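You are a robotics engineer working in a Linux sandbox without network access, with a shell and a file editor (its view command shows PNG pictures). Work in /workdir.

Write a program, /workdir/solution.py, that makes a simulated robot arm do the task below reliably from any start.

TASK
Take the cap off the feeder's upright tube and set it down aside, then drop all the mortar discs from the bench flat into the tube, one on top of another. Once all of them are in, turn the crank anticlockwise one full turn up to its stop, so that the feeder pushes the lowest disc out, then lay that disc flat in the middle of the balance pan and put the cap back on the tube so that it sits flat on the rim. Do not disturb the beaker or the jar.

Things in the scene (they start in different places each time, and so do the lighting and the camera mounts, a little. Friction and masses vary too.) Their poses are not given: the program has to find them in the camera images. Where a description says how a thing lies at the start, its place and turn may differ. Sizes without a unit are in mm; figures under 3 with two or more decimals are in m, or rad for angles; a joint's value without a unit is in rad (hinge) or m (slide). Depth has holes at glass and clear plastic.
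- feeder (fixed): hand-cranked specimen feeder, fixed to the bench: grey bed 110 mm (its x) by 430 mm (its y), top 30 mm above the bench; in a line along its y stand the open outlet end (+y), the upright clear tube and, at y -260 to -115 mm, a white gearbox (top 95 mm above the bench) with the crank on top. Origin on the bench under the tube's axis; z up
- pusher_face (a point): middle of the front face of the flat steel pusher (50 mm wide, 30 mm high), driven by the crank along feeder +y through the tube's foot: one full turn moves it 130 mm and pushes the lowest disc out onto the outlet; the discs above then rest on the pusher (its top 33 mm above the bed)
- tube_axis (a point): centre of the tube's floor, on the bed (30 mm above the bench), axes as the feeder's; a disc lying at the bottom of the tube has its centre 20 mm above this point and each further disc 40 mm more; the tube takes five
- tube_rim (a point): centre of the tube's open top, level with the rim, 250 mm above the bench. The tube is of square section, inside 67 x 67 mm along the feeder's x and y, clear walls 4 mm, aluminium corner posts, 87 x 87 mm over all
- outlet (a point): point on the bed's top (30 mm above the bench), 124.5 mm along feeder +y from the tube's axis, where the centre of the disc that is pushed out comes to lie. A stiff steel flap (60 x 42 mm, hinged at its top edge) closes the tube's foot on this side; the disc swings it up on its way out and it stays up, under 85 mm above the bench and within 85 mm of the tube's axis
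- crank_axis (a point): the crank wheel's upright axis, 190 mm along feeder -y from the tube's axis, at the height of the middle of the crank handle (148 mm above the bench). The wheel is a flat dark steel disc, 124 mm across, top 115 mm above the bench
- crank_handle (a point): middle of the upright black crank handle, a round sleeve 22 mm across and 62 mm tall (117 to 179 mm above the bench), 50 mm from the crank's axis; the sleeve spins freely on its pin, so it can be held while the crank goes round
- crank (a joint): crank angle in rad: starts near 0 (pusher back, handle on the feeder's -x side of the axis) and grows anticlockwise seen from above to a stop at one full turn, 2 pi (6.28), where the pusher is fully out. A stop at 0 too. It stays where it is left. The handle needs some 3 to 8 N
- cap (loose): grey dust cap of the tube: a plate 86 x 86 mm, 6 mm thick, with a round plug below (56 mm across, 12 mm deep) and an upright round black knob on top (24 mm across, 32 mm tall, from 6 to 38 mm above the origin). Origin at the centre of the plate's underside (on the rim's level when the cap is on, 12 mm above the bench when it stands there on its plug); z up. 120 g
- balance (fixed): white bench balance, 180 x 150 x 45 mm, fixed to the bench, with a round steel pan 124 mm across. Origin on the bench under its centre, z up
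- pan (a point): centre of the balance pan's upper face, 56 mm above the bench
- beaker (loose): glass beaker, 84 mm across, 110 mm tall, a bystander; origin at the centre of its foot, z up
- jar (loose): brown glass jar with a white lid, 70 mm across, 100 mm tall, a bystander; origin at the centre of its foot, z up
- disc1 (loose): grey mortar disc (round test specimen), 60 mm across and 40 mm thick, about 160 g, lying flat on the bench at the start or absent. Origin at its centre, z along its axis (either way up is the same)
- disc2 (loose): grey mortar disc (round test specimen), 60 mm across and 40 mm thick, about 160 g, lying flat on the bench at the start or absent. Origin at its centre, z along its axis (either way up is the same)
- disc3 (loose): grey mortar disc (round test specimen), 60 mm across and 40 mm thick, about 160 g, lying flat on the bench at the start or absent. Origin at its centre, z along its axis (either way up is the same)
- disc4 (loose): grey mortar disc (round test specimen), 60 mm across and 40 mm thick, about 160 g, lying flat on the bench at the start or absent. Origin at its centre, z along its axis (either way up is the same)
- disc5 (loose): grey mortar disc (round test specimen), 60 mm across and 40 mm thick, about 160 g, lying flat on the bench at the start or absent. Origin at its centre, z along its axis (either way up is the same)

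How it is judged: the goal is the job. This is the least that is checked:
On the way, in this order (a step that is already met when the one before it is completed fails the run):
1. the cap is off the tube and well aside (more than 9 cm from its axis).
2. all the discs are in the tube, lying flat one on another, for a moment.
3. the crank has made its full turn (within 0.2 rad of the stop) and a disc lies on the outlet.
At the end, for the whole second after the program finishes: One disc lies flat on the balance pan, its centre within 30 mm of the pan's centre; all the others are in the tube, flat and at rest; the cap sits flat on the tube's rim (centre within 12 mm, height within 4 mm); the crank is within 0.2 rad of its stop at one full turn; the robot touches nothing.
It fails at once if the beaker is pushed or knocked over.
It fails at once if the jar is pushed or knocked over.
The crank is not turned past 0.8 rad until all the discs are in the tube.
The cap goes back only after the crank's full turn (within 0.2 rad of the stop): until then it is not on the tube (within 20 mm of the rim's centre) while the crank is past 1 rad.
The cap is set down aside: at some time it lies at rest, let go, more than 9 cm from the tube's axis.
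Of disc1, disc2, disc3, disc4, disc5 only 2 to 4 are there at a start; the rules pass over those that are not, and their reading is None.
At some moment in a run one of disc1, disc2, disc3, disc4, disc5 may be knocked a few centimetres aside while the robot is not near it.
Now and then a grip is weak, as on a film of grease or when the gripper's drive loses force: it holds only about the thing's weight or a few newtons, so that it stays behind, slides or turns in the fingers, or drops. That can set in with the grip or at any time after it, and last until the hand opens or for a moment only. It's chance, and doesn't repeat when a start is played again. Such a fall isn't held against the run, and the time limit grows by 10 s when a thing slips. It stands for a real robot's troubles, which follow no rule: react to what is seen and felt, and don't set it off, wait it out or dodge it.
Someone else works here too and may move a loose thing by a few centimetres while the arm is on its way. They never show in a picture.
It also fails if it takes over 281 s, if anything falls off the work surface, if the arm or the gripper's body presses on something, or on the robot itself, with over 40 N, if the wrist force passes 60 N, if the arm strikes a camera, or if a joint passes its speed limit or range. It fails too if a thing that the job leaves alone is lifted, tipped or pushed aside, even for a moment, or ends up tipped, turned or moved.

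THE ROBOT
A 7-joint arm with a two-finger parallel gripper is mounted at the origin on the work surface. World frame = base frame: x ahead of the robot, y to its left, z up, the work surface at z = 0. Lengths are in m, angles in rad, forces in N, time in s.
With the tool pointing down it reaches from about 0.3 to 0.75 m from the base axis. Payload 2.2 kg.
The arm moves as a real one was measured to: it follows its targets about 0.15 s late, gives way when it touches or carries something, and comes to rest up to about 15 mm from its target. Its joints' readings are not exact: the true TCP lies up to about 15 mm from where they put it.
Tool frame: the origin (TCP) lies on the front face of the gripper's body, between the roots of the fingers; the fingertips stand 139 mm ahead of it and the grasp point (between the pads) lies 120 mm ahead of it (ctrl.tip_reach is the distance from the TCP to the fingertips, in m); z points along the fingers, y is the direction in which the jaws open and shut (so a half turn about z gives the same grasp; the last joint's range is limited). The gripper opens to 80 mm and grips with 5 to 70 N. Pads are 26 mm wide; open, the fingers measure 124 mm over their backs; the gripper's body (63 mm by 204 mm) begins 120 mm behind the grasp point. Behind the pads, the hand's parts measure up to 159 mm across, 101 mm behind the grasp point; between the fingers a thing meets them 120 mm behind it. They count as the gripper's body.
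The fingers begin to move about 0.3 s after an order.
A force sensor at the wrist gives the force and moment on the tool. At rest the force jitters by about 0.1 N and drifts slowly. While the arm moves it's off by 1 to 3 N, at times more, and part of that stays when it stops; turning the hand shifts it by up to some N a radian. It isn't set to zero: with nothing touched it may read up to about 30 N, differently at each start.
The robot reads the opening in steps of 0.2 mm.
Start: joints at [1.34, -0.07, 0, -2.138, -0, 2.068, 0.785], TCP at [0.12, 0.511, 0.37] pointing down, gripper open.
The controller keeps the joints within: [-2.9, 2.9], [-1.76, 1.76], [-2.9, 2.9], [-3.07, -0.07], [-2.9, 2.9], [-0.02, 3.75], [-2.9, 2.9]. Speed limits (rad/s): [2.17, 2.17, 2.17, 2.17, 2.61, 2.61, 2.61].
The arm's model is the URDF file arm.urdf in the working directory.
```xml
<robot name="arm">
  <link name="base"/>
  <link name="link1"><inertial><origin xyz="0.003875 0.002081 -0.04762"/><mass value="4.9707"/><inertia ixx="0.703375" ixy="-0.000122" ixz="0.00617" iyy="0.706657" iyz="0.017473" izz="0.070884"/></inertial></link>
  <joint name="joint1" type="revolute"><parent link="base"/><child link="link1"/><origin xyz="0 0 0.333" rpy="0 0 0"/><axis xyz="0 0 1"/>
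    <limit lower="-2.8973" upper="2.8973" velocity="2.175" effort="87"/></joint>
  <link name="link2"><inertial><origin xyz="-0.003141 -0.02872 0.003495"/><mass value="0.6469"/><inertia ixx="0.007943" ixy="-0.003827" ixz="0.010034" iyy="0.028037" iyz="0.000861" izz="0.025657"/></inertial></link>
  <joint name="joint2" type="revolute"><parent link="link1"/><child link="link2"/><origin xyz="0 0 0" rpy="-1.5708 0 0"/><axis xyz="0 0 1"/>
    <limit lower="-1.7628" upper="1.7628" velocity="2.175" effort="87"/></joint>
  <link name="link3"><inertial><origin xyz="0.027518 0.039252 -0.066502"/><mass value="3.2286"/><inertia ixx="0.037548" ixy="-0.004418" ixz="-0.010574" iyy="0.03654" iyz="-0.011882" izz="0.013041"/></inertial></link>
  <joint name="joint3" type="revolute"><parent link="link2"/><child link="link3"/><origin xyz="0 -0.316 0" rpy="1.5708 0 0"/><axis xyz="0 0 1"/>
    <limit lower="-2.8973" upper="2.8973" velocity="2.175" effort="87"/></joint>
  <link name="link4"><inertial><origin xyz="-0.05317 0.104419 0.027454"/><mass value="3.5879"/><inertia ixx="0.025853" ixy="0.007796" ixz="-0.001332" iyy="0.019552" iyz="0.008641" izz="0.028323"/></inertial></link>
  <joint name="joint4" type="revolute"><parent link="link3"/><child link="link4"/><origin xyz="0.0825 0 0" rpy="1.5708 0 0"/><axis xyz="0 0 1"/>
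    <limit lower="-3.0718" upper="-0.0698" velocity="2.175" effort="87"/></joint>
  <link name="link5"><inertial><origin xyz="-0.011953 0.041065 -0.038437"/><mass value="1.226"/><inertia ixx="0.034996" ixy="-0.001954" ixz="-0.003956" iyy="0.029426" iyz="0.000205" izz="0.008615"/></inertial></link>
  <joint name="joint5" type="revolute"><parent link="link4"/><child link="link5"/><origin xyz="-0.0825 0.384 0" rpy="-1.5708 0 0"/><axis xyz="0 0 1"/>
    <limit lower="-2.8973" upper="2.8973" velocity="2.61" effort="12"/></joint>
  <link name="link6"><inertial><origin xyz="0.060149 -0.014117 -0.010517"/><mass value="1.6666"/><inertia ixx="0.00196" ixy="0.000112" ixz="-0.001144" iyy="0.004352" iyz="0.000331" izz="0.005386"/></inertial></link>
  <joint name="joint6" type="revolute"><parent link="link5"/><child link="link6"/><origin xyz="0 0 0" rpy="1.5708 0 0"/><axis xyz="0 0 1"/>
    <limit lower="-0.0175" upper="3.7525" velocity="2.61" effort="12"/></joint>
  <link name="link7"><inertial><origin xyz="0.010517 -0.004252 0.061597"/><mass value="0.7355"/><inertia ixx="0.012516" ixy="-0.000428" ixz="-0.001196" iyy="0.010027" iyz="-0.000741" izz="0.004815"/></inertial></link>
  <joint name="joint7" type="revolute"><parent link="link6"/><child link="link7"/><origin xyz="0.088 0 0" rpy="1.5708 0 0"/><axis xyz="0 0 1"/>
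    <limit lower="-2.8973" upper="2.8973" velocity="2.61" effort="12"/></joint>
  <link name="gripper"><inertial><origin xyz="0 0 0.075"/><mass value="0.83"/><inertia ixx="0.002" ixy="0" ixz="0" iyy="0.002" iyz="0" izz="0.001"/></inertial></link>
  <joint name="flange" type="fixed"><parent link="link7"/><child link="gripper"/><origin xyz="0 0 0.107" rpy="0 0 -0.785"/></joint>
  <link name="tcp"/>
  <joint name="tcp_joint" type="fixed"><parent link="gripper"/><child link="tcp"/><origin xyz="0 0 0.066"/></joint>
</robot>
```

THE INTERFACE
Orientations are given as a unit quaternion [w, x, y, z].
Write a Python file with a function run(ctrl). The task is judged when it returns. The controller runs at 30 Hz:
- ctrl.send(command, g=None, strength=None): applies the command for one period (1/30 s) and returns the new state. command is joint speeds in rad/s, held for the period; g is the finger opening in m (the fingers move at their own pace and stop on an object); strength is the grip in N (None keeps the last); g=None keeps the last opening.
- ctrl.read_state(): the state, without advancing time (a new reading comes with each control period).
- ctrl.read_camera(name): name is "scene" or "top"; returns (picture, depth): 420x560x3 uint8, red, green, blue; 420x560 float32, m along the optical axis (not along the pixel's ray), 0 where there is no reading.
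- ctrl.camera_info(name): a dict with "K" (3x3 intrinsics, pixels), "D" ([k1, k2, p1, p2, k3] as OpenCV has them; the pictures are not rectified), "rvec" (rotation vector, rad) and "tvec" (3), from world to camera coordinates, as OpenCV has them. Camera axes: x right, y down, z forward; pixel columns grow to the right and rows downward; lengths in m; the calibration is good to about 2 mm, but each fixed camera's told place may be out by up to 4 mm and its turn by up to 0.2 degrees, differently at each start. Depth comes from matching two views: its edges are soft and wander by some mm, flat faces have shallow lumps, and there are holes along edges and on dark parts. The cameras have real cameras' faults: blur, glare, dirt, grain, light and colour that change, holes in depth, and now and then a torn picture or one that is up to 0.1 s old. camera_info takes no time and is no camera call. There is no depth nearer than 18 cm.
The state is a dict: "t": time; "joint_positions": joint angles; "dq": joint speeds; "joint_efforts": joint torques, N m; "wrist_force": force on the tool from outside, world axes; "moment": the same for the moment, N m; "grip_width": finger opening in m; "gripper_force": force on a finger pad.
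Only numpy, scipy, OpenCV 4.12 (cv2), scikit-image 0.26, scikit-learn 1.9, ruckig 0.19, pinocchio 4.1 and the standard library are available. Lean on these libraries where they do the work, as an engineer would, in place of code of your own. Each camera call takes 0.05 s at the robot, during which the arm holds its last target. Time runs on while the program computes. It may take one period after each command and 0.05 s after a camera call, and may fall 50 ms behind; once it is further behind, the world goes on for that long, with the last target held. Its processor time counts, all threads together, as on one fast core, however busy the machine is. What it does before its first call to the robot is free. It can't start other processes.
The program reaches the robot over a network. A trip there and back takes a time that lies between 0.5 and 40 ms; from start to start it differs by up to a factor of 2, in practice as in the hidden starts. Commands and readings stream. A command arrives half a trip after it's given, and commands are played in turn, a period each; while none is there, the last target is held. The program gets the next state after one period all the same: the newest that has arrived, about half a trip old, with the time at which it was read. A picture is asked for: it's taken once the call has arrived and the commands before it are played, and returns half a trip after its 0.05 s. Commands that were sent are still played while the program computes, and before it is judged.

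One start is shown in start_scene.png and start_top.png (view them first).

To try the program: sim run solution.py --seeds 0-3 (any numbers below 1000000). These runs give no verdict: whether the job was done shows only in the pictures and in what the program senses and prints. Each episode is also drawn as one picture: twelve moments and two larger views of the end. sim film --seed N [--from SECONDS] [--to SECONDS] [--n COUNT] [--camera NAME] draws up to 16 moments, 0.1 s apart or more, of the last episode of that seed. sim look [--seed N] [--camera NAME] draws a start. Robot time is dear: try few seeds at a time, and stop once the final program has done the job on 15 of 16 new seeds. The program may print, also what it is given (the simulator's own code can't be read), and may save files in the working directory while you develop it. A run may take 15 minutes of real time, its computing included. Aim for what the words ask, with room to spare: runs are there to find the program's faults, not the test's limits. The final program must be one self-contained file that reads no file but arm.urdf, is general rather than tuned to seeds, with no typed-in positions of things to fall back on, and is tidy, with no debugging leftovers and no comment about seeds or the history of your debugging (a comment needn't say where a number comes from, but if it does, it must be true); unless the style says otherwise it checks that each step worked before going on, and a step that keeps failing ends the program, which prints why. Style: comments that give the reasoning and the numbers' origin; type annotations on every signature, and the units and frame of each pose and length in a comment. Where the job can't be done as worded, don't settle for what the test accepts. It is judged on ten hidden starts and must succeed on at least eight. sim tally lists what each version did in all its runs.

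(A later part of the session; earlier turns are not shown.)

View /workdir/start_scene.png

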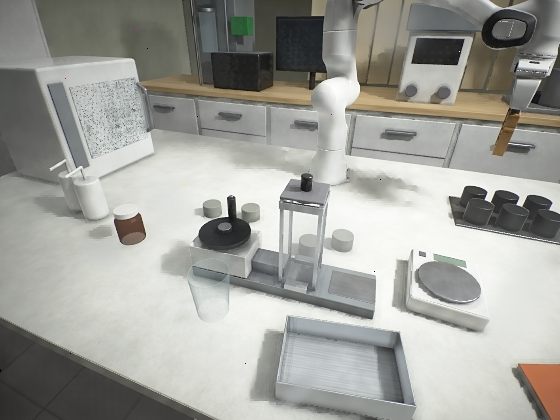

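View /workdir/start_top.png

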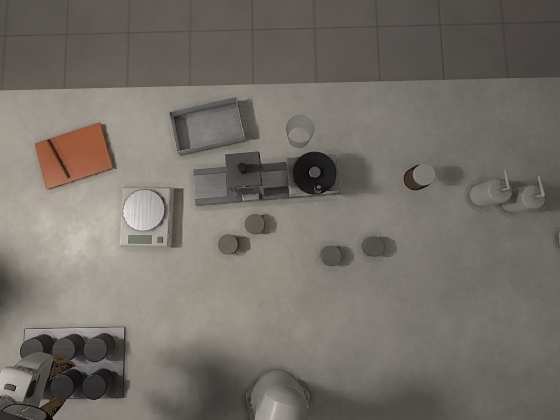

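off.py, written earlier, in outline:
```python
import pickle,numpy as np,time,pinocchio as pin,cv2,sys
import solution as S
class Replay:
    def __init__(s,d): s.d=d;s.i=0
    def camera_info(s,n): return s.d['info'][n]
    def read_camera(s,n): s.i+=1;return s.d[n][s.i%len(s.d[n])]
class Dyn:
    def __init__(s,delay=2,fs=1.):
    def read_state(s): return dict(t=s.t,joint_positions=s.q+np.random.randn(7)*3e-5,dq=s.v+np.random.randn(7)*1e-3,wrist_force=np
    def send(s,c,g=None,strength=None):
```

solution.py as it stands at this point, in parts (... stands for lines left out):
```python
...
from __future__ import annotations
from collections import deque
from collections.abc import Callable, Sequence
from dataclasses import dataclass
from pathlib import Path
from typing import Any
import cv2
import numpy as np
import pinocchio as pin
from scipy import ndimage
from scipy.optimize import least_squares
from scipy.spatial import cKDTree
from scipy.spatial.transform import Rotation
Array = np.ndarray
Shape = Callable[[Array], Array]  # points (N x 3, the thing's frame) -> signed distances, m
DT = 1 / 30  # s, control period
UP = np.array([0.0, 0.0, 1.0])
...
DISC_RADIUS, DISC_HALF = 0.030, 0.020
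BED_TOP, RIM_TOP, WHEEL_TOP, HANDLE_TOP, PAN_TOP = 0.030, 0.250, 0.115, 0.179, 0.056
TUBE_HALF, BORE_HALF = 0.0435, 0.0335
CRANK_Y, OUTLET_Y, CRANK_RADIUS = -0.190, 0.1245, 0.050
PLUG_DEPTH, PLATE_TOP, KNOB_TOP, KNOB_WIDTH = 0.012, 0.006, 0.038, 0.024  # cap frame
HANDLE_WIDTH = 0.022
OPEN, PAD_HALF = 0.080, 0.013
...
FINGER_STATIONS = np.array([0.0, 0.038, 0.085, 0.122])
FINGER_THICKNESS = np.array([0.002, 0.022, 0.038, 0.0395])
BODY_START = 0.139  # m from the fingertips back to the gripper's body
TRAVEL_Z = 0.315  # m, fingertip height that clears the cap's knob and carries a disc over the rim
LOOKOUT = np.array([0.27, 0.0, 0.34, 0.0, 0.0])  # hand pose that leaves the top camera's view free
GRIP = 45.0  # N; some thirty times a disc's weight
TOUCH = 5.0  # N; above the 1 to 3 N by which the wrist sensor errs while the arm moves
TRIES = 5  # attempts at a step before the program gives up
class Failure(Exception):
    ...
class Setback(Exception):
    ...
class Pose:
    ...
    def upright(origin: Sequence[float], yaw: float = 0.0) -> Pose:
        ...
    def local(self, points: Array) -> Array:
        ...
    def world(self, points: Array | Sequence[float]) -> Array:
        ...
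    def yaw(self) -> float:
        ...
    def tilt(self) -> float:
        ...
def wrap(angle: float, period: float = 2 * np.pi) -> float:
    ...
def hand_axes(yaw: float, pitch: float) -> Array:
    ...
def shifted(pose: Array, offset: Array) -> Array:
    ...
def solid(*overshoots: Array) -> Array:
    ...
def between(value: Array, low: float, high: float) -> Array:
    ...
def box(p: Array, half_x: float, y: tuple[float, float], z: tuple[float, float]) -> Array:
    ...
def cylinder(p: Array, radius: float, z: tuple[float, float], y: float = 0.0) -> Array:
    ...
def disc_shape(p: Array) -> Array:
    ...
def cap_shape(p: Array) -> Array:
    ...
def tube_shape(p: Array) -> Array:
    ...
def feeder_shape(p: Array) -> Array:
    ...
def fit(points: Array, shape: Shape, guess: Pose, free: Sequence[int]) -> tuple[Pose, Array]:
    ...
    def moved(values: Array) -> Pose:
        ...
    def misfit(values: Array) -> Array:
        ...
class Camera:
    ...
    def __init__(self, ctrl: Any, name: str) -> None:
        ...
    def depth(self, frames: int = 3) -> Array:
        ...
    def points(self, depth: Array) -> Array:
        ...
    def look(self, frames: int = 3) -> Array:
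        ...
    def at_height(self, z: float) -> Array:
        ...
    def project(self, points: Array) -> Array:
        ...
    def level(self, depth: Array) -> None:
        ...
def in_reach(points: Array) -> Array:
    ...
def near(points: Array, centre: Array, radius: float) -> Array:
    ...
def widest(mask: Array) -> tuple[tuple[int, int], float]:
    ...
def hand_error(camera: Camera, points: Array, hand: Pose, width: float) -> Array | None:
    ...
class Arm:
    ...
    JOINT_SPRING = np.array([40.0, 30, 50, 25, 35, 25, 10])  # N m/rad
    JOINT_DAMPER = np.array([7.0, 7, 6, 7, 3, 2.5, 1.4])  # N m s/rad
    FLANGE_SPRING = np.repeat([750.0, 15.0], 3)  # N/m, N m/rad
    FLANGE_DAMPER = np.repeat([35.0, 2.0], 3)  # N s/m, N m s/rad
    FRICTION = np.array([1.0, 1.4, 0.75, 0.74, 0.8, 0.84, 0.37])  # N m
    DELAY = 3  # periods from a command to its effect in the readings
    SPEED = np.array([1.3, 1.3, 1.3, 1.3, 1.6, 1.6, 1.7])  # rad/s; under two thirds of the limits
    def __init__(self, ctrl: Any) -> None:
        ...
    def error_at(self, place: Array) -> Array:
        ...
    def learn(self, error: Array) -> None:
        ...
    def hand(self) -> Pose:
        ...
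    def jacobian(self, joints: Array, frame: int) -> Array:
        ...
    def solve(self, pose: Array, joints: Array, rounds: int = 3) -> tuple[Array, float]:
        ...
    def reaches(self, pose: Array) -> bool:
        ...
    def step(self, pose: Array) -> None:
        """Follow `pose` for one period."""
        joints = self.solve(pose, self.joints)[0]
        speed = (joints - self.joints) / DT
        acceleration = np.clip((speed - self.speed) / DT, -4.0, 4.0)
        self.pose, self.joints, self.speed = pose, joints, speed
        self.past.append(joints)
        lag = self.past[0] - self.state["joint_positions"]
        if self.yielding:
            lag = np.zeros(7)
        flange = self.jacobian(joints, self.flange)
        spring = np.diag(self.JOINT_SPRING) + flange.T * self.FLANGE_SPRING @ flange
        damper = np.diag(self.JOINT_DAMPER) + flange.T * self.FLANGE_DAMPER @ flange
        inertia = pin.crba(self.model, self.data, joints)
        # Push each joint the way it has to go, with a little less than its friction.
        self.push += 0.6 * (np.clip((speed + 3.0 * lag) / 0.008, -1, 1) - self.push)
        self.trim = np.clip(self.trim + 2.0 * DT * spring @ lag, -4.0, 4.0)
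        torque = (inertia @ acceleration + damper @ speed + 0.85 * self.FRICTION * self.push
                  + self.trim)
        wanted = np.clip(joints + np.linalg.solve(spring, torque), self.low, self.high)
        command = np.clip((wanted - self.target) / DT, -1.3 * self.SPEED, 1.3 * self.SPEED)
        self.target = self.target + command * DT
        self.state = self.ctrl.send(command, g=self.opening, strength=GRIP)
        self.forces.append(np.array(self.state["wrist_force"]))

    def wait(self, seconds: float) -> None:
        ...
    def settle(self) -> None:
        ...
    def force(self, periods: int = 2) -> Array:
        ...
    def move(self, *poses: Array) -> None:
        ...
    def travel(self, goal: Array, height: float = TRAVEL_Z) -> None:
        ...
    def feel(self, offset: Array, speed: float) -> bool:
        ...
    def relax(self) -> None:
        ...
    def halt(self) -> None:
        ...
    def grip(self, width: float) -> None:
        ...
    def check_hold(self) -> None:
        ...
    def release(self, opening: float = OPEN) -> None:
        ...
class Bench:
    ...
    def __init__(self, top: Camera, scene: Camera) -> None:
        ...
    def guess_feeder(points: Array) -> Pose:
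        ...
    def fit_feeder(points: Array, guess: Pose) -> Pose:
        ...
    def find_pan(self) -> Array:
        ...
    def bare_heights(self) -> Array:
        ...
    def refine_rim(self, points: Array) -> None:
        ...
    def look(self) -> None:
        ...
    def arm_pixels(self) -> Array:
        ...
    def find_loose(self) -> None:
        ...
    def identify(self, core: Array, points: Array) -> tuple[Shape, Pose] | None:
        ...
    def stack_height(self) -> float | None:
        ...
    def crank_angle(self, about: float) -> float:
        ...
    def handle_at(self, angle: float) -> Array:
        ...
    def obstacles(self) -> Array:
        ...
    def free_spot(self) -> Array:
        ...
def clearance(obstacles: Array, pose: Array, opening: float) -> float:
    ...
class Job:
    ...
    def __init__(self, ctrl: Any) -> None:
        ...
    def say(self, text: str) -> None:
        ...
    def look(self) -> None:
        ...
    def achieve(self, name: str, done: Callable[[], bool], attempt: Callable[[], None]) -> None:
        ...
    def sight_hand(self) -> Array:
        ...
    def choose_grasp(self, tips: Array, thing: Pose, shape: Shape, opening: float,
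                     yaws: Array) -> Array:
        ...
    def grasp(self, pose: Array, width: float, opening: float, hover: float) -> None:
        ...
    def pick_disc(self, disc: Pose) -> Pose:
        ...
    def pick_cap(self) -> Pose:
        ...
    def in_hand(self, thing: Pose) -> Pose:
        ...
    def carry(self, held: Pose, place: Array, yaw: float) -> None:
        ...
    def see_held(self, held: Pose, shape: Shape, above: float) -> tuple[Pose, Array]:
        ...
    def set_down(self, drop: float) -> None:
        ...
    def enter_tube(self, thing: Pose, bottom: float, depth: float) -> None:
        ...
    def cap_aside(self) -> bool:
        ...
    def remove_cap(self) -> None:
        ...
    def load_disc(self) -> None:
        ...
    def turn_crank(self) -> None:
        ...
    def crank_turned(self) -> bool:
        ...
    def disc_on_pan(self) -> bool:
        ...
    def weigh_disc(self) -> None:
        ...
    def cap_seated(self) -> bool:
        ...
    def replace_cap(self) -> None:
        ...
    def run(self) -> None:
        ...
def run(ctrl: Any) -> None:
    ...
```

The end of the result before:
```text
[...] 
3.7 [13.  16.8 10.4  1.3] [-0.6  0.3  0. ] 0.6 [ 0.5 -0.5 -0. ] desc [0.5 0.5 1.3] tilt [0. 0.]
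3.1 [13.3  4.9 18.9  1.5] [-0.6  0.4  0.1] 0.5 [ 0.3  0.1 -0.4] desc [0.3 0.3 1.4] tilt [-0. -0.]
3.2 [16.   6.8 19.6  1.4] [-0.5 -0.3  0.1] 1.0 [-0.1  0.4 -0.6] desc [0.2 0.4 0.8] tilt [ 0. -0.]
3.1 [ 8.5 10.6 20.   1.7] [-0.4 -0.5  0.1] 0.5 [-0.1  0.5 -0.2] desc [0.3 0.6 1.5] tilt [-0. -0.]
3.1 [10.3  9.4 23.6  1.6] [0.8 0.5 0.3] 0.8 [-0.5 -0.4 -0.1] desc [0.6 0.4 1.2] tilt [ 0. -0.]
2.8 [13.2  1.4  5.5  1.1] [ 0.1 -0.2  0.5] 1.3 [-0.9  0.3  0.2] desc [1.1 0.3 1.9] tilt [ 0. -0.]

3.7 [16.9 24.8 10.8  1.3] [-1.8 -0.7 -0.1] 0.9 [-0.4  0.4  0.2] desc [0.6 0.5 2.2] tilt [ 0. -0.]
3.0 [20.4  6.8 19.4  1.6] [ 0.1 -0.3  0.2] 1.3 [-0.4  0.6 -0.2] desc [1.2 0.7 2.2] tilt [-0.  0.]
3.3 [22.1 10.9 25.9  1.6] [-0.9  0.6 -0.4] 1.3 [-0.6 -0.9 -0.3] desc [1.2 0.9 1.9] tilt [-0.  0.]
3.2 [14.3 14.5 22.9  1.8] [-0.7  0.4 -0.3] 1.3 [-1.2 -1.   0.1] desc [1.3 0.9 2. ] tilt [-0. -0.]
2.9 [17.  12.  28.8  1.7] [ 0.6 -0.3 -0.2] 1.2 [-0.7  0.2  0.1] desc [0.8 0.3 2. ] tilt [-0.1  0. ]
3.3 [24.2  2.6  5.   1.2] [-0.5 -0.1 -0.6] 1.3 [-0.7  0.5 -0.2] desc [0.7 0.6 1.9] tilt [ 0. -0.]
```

```bash
cd /workdir; cat > tune.py <<'E'
import numpy as np,types,itertools
from off import Dyn
from multiprocessing import Pool
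np.set_printoptions(precision=2,suppress=True,linewidth=160)
src=open('solution.py').read()
def ev(p):
    kl,v0,ki,ff=p
    import sys
    m=types.ModuleType('m');sys.modules['m']=m;exec(src.replace('(speed + 3.0 * lag) / 0.008',f'(speed + {kl} * lag) / {v0}').replace('self.trim + 2.0 *',f'self.trim + {ki} *').replace('0.85 * self.FRICTION',f'{ff} * self.FRICTION'),m.__dict__)
    R=[]
    for delay,fs in((3,1),(4,1),(3,.9)):
        c=Dyn(delay,fs);a=m.Arm(c);E=[];st=a.step;hist=[]
        def step(p):
            st(p);hist.append(p[:3]);E.append(a.hand().origin-hist[max(0,len(hist)-1-delay)])
        a.step=step
        for g in ([.58,0,.315,0,0],[.36,-.1,.075,.3,0],[.58,0,.285,0,0],[.45,.2,.075,1.5,0]):
            E.clear();a.move(np.r_[a.pose[:2],.315,a.pose[3:]],np.r_[g[:2],.315,g[3:]],np.array(g));t=c.t;a.settle();e1=abs(np.array(E)).max();t1=c.t;e=np.linalg.norm(E[-1])
            a.move(a.pose+[.002,-.002,-.003,0,0]);t2=c.t;a.settle();t3=c.t;e2=np.linalg.norm(E[-1])
            E.clear();a.feel(-.025*m.UP,.025)
            R.append([e1*1e3,t1-t,e*1e3,t3-t2,e2*1e3,abs(np.array(E))[:,:2].max()*1e3])
    return p,np.mean(R,0),np.max(R,0)
P=[(kl,v0,ki,ff) for kl,v0 in((0,.008),(1,.008),(2,.008),(3,.008)) for ki in(1,2,3) for ff in(.6,.85)]
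with Pool(4) as po:
    for r in po.map(ev,P):print(*r)
E
export OMP_NUM_THREADS=1 OPENBLAS_NUM_THREADS=1; python3 tune.py
```

```text
(0, 0.008, 1, 0.6) [11.61  1.    4.93  0.87  1.01  3.91] [15.67  1.    8.22  1.    1.75  5.43]
(0, 0.008, 1, 0.85) [11.9   1.    4.41  0.88  1.21  2.74] [15.75  1.    7.18  1.    1.98  4.74]
(0, 0.008, 2, 0.6) [16.59  1.    1.24  0.94  2.44  2.92] [23.35  1.    3.8   1.    4.65  4.9 ]
(0, 0.008, 2, 0.85) [16.61  0.99  1.86  0.96  1.97  2.52] [22.56  1.    5.39  1.    4.27  3.77]
(0, 0.008, 3, 0.6) [18.99  1.    3.16  1.    1.03  3.19] [26.94  1.    5.68  1.    1.99  5.46]
(0, 0.008, 3, 0.85) [18.64  1.    3.74  1.    1.32  3.42] [25.76  1.    6.17  1.    2.08  5.3 ]
(1, 0.008, 1, 0.6) [11.57  1.    3.8   0.76  0.86  2.66] [15.6   1.    6.39  1.    1.47  4.16]
(1, 0.008, 1, 0.85) [11.78  1.    2.94  1.    1.17  1.1 ] [15.61  1.    5.15  1.    1.57  1.58]
(1, 0.008, 2, 0.6) [16.36  0.97  1.55  1.    1.57  1.58] [23.29  1.    4.6   1.    1.96  2.28]
(1, 0.008, 2, 0.85) [16.44  1.    1.61  0.95  1.07  1.34] [22.57  1.    3.79  1.    1.67  2.27]
(1, 0.008, 3, 0.6) [18.99  1.    2.99  0.85  0.82  2.28] [26.95  1.    5.03  1.    1.79  5.31]
(1, 0.008, 3, 0.85) [18.54  1.    2.49  1.    1.17  2.4 ] [25.84  1.    4.63  1.    1.53  4.38]
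(2, 0.008, 1, 0.6) [11.51  1.    3.5   0.89  0.88  2.36] [15.5   1.    5.83  1.    1.33  3.94]
(2, 0.008, 1, 0.85) [11.69  1.    2.7   0.99  1.03  0.97] [15.57  1.    4.57  1.    1.67  1.68]
(2, 0.008, 2, 0.6) [16.23  0.97  1.47  0.97  1.31  1.21] [23.33  1.    4.39  1.    2.02  1.54]
(2, 0.008, 2, 0.85) [16.39  0.98  1.38  0.93  0.84  0.93] [22.61  1.    3.49  1.    1.12  1.48]
(2, 0.008, 3, 0.6) [19.01  1.    2.68  0.81  1.1   1.94] [26.97  1.    5.1   1.    2.42  4.48]
(2, 0.008, 3, 0.85) [18.49  1.    2.28  0.96  0.9   2.02] [25.88  1.    4.74  1.    1.44  2.89]
(3, 0.008, 1, 0.6) [11.5   1.    3.35  0.74  0.88  2.28] [15.53  1.    5.67  1.    1.4   3.9 ]
(3, 0.008, 1, 0.85) [11.67  1.    2.59  0.84  0.9   0.92] [15.56  1.    4.29  1.    1.61  1.6 ]
(3, 0.008, 2, 0.6) [16.13  0.98  1.36  0.96  1.07  1.04] [23.36  1.    4.2   1.    1.88  1.46]
(3, 0.008, 2, 0.85) [16.29  0.98  1.33  0.81  0.79  0.75] [22.65  1.    3.23  1.    1.11  1.2 ]
(3, 0.008, 3, 0.6) [19.03  1.    2.57  0.79  1.14  1.72] [26.96  1.    5.09  1.    2.18  4.2 ]
(3, 0.008, 3, 0.85) [18.4   1.    2.12  0.92  0.91  2.08] [25.89  1.    4.3   1.    1.62  4.13]
```

```bash
cd /workdir; python3 - <<'E'
s=open('solution.py').read()
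s=s.replace("""        self.trim = np.clip(self.trim + 2.0 * DT * spring @ lag, -4.0, 4.0)
""","""        calm = 1 / (1 + (abs(speed).max() / 0.1) ** 2)  # at speed, the lag is mostly timing
        self.trim = np.clip(self.trim + 2.0 * calm * DT * spring @ lag, -4.0, 4.0)
""")
open('solution.py','w').write(s)
E
sed -i 's/^P=.*/P=[(kl,v0,ki,ff) for kl,v0 in((2,.008),(4,.008),(6,.008)) for ki in(1,1.5,2.2) for ff in(.7,.85,.95)]/' tune.py; export OMP_NUM_THREADS=1 OPENBLAS_NUM_THREADS=1; python3 tune.py
```

```text
(2, 0.008, 1, 0.7) [5.79 1.   1.5  1.   1.53 1.61] [7.02 1.   2.17 1.   1.95 2.7 ]
(2, 0.008, 1, 0.85) [5.37 0.97 1.17 0.93 1.1  0.96] [6.03 1.   1.75 1.   1.51 1.24]
(2, 0.008, 1, 0.95) [5.22 0.96 1.02 0.79 0.89 0.71] [5.99 1.   1.46 1.   1.48 1.14]
(2, 0.008, 1.5, 0.7) [5.86 1.   1.26 1.   1.39 1.35] [7.27 1.   1.67 1.   1.61 2.34]
(2, 0.008, 1.5, 0.85) [5.36 1.   1.13 0.99 1.13 0.92] [6.04 1.   1.76 1.   1.59 1.51]
(2, 0.008, 1.5, 0.95) [5.24 1.   1.05 0.92 0.91 0.68] [5.97 1.   1.53 1.   1.3  0.94]
(2, 0.008, 2.2, 0.7) [5.75 0.99 0.9  0.99 1.16 1.39] [7.3  1.   1.63 1.   1.79 2.17]
(2, 0.008, 2.2, 0.85) [5.3  0.96 1.01 1.   1.   1.14] [5.99 1.   1.59 1.   1.42 2.5 ]
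(2, 0.008, 2.2, 0.95) [5.34 0.99 0.99 0.94 0.81 0.82] [5.94 1.   1.63 1.   1.03 2.22]
(4, 0.008, 1, 0.7) [5.78 1.   1.29 1.   1.33 1.3 ] [7.03 1.   1.92 1.   1.74 2.  ]
(4, 0.008, 1, 0.85) [5.39 0.92 0.93 0.79 0.81 0.72] [5.91 1.   1.49 1.   1.   1.03]
(4, 0.008, 1, 0.95) [5.25 0.85 0.82 0.44 0.64 0.6 ] [5.74 1.   1.15 1.   0.94 0.83]
(4, 0.008, 1.5, 0.7) [5.83 1.   0.95 1.   1.17 1.06] [7.27 1.   1.38 1.   1.92 1.85]
(4, 0.008, 1.5, 0.85) [5.37 0.92 0.92 0.74 0.73 0.63] [6.01 1.   1.34 1.   0.91 0.93]
(4, 0.008, 1.5, 0.95) [5.21 0.91 0.9  0.45 0.62 0.51] [5.75 1.   1.33 1.   0.74 0.67]
(4, 0.008, 2.2, 0.7) [5.75 0.85 0.86 0.86 0.73 0.79] [7.35 1.   1.48 1.   1.06 0.99]
(4, 0.008, 2.2, 0.85) [5.27 0.9  0.96 0.6  0.67 0.63] [6.02 1.   1.56 1.   0.76 1.02]
(4, 0.008, 2.2, 0.95) [5.22 0.87 0.91 0.52 0.64 0.51] [5.79 1.   1.62 1.   0.76 0.99]
(6, 0.008, 1, 0.7) [5.8  1.   1.17 1.   1.2  1.15] [7.09 1.   1.89 1.   1.69 1.82]
(6, 0.008, 1, 0.85) [5.38 0.85 0.8  0.64 0.72 0.6 ] [5.95 1.   1.41 1.   0.86 0.77]
(6, 0.008, 1, 0.95) [5.21 0.83 0.76 0.35 0.62 0.54] [5.69 1.   1.05 1.   0.8  0.79]
(6, 0.008, 1.5, 0.7) [5.86 0.96 0.87 0.98 1.01 0.93] [7.32 1.   1.7  1.   1.98 1.92]
(6, 0.008, 1.5, 0.85) [5.33 0.87 0.84 0.56 0.64 0.52] [6.   1.   1.22 0.9  0.7  0.62]
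(6, 0.008, 1.5, 0.95) [5.18 0.88 0.85 0.3  0.61 0.5 ] [5.77 1.   1.41 0.57 0.7  0.68]
(6, 0.008, 2.2, 0.7) [5.77 0.83 0.84 0.8  0.64 0.65] [7.36 1.   1.63 1.   0.9  0.8 ]
(6, 0.008, 2.2, 0.85) [5.26 0.85 0.96 0.41 0.65 0.48] [5.99 1.   1.58 0.67 0.7  0.62]
(6, 0.008, 2.2, 0.95) [5.15 0.82 0.87 0.4  0.52 0.44] [5.76 1.   1.71 0.77 0.7  0.6 ]
```

```bash
cd /workdir; sed -i 's/(speed + 3.0 \* lag)/(speed + 6.0 * lag)/; s/self.trim + 2.0 \* calm/self.trim + 1.5 * calm/; s/0.85 \* self.FRICTION/0.92 * self.FRICTION/' solution.py
mkdir -p logs; cat > wrap.txt <<'E'

import pickle as _pk, traceback as _tb, os as _os
_run = run
class _Tap:
    def __init__(s,c): s.c=c;s.tip_reach=c.tip_reach;s.log=[];s.pics=[];s.t=0
    def camera_info(s,n): return s.c.camera_info(n)
    def read_state(s): return s.c.read_state()
    def send(s,c,g=None,strength=None):
        r=s.c.send(c,g=g,strength=strength);s.log.append((c,g,r));s.t=r['t'];return r
    def read_camera(s,n):
        r=s.c.read_camera(n)
        first=not s.pics or s.pics[-1][:2]!=(s.t,n)
        s.pics.append((s.t,n,r[0] if first else None,np.uint16(np.clip(r[1],0,6)*1e4)));return r
def run(ctrl):
    c=_Tap(ctrl);np.set_printoptions(precision=4,suppress=True)
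    tag=int(ctrl.camera_info('top')['tvec'][2]*1e5);print('tag',tag)
    try: _run(c)
    except Exception: print(_tb.format_exc())
    finally:
        _os.makedirs(f'logs/{tag}',exist_ok=True)
        for f in _os.listdir(f'logs/{tag}'): _os.remove(f'logs/{tag}/{f}')
        _pk.dump({'info':{n:ctrl.camera_info(n) for n in('top','scene')},'log':c.log},open(f'logs/{tag}/log.pk','wb'))
        for i in range(0,len(c.pics),25): _pk.dump(c.pics[i:i+25],open(f'logs/{tag}/p{i:04d}.pk','wb'))
E
cat > go.sh <<'E'
cd /workdir; cat solution.py wrap.txt > dev.py; sim run dev.py --seeds $1
E
time bash go.sh 2
```

```text
seed 2: ran (51.32 s, 0.32 s of it while the program computed)
  peaks (forces smoothed over 0.04 s; joint_speed as a share of its limit): {'wrist_N': 4.59, 'joint_speed': 0.61}
  printed:
    tag 123240
       0.0 s  found the feeder, the pan and 3 discs
       8.1 s  set the cap aside: the fingers closed to 21 mm, not 24
      17.6 s  set the cap aside: the fingers closed to 21 mm, not 24
      27.0 s  set the cap aside: the fingers closed to 21 mm, not 24
      36.5 s  set the cap aside: the fingers closed to 21 mm, not 24
      46.0 s  set the cap aside: the fingers closed to 21 mm, not 24
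    stopped: could not set the cap aside: the fingers closed to 21 mm, not 24
seed 2 drawn, picture: /workdir/pics/film_13_2.png
1 run

real	0m41.933s
user	0m0.026s
sys	0m0.010s
```

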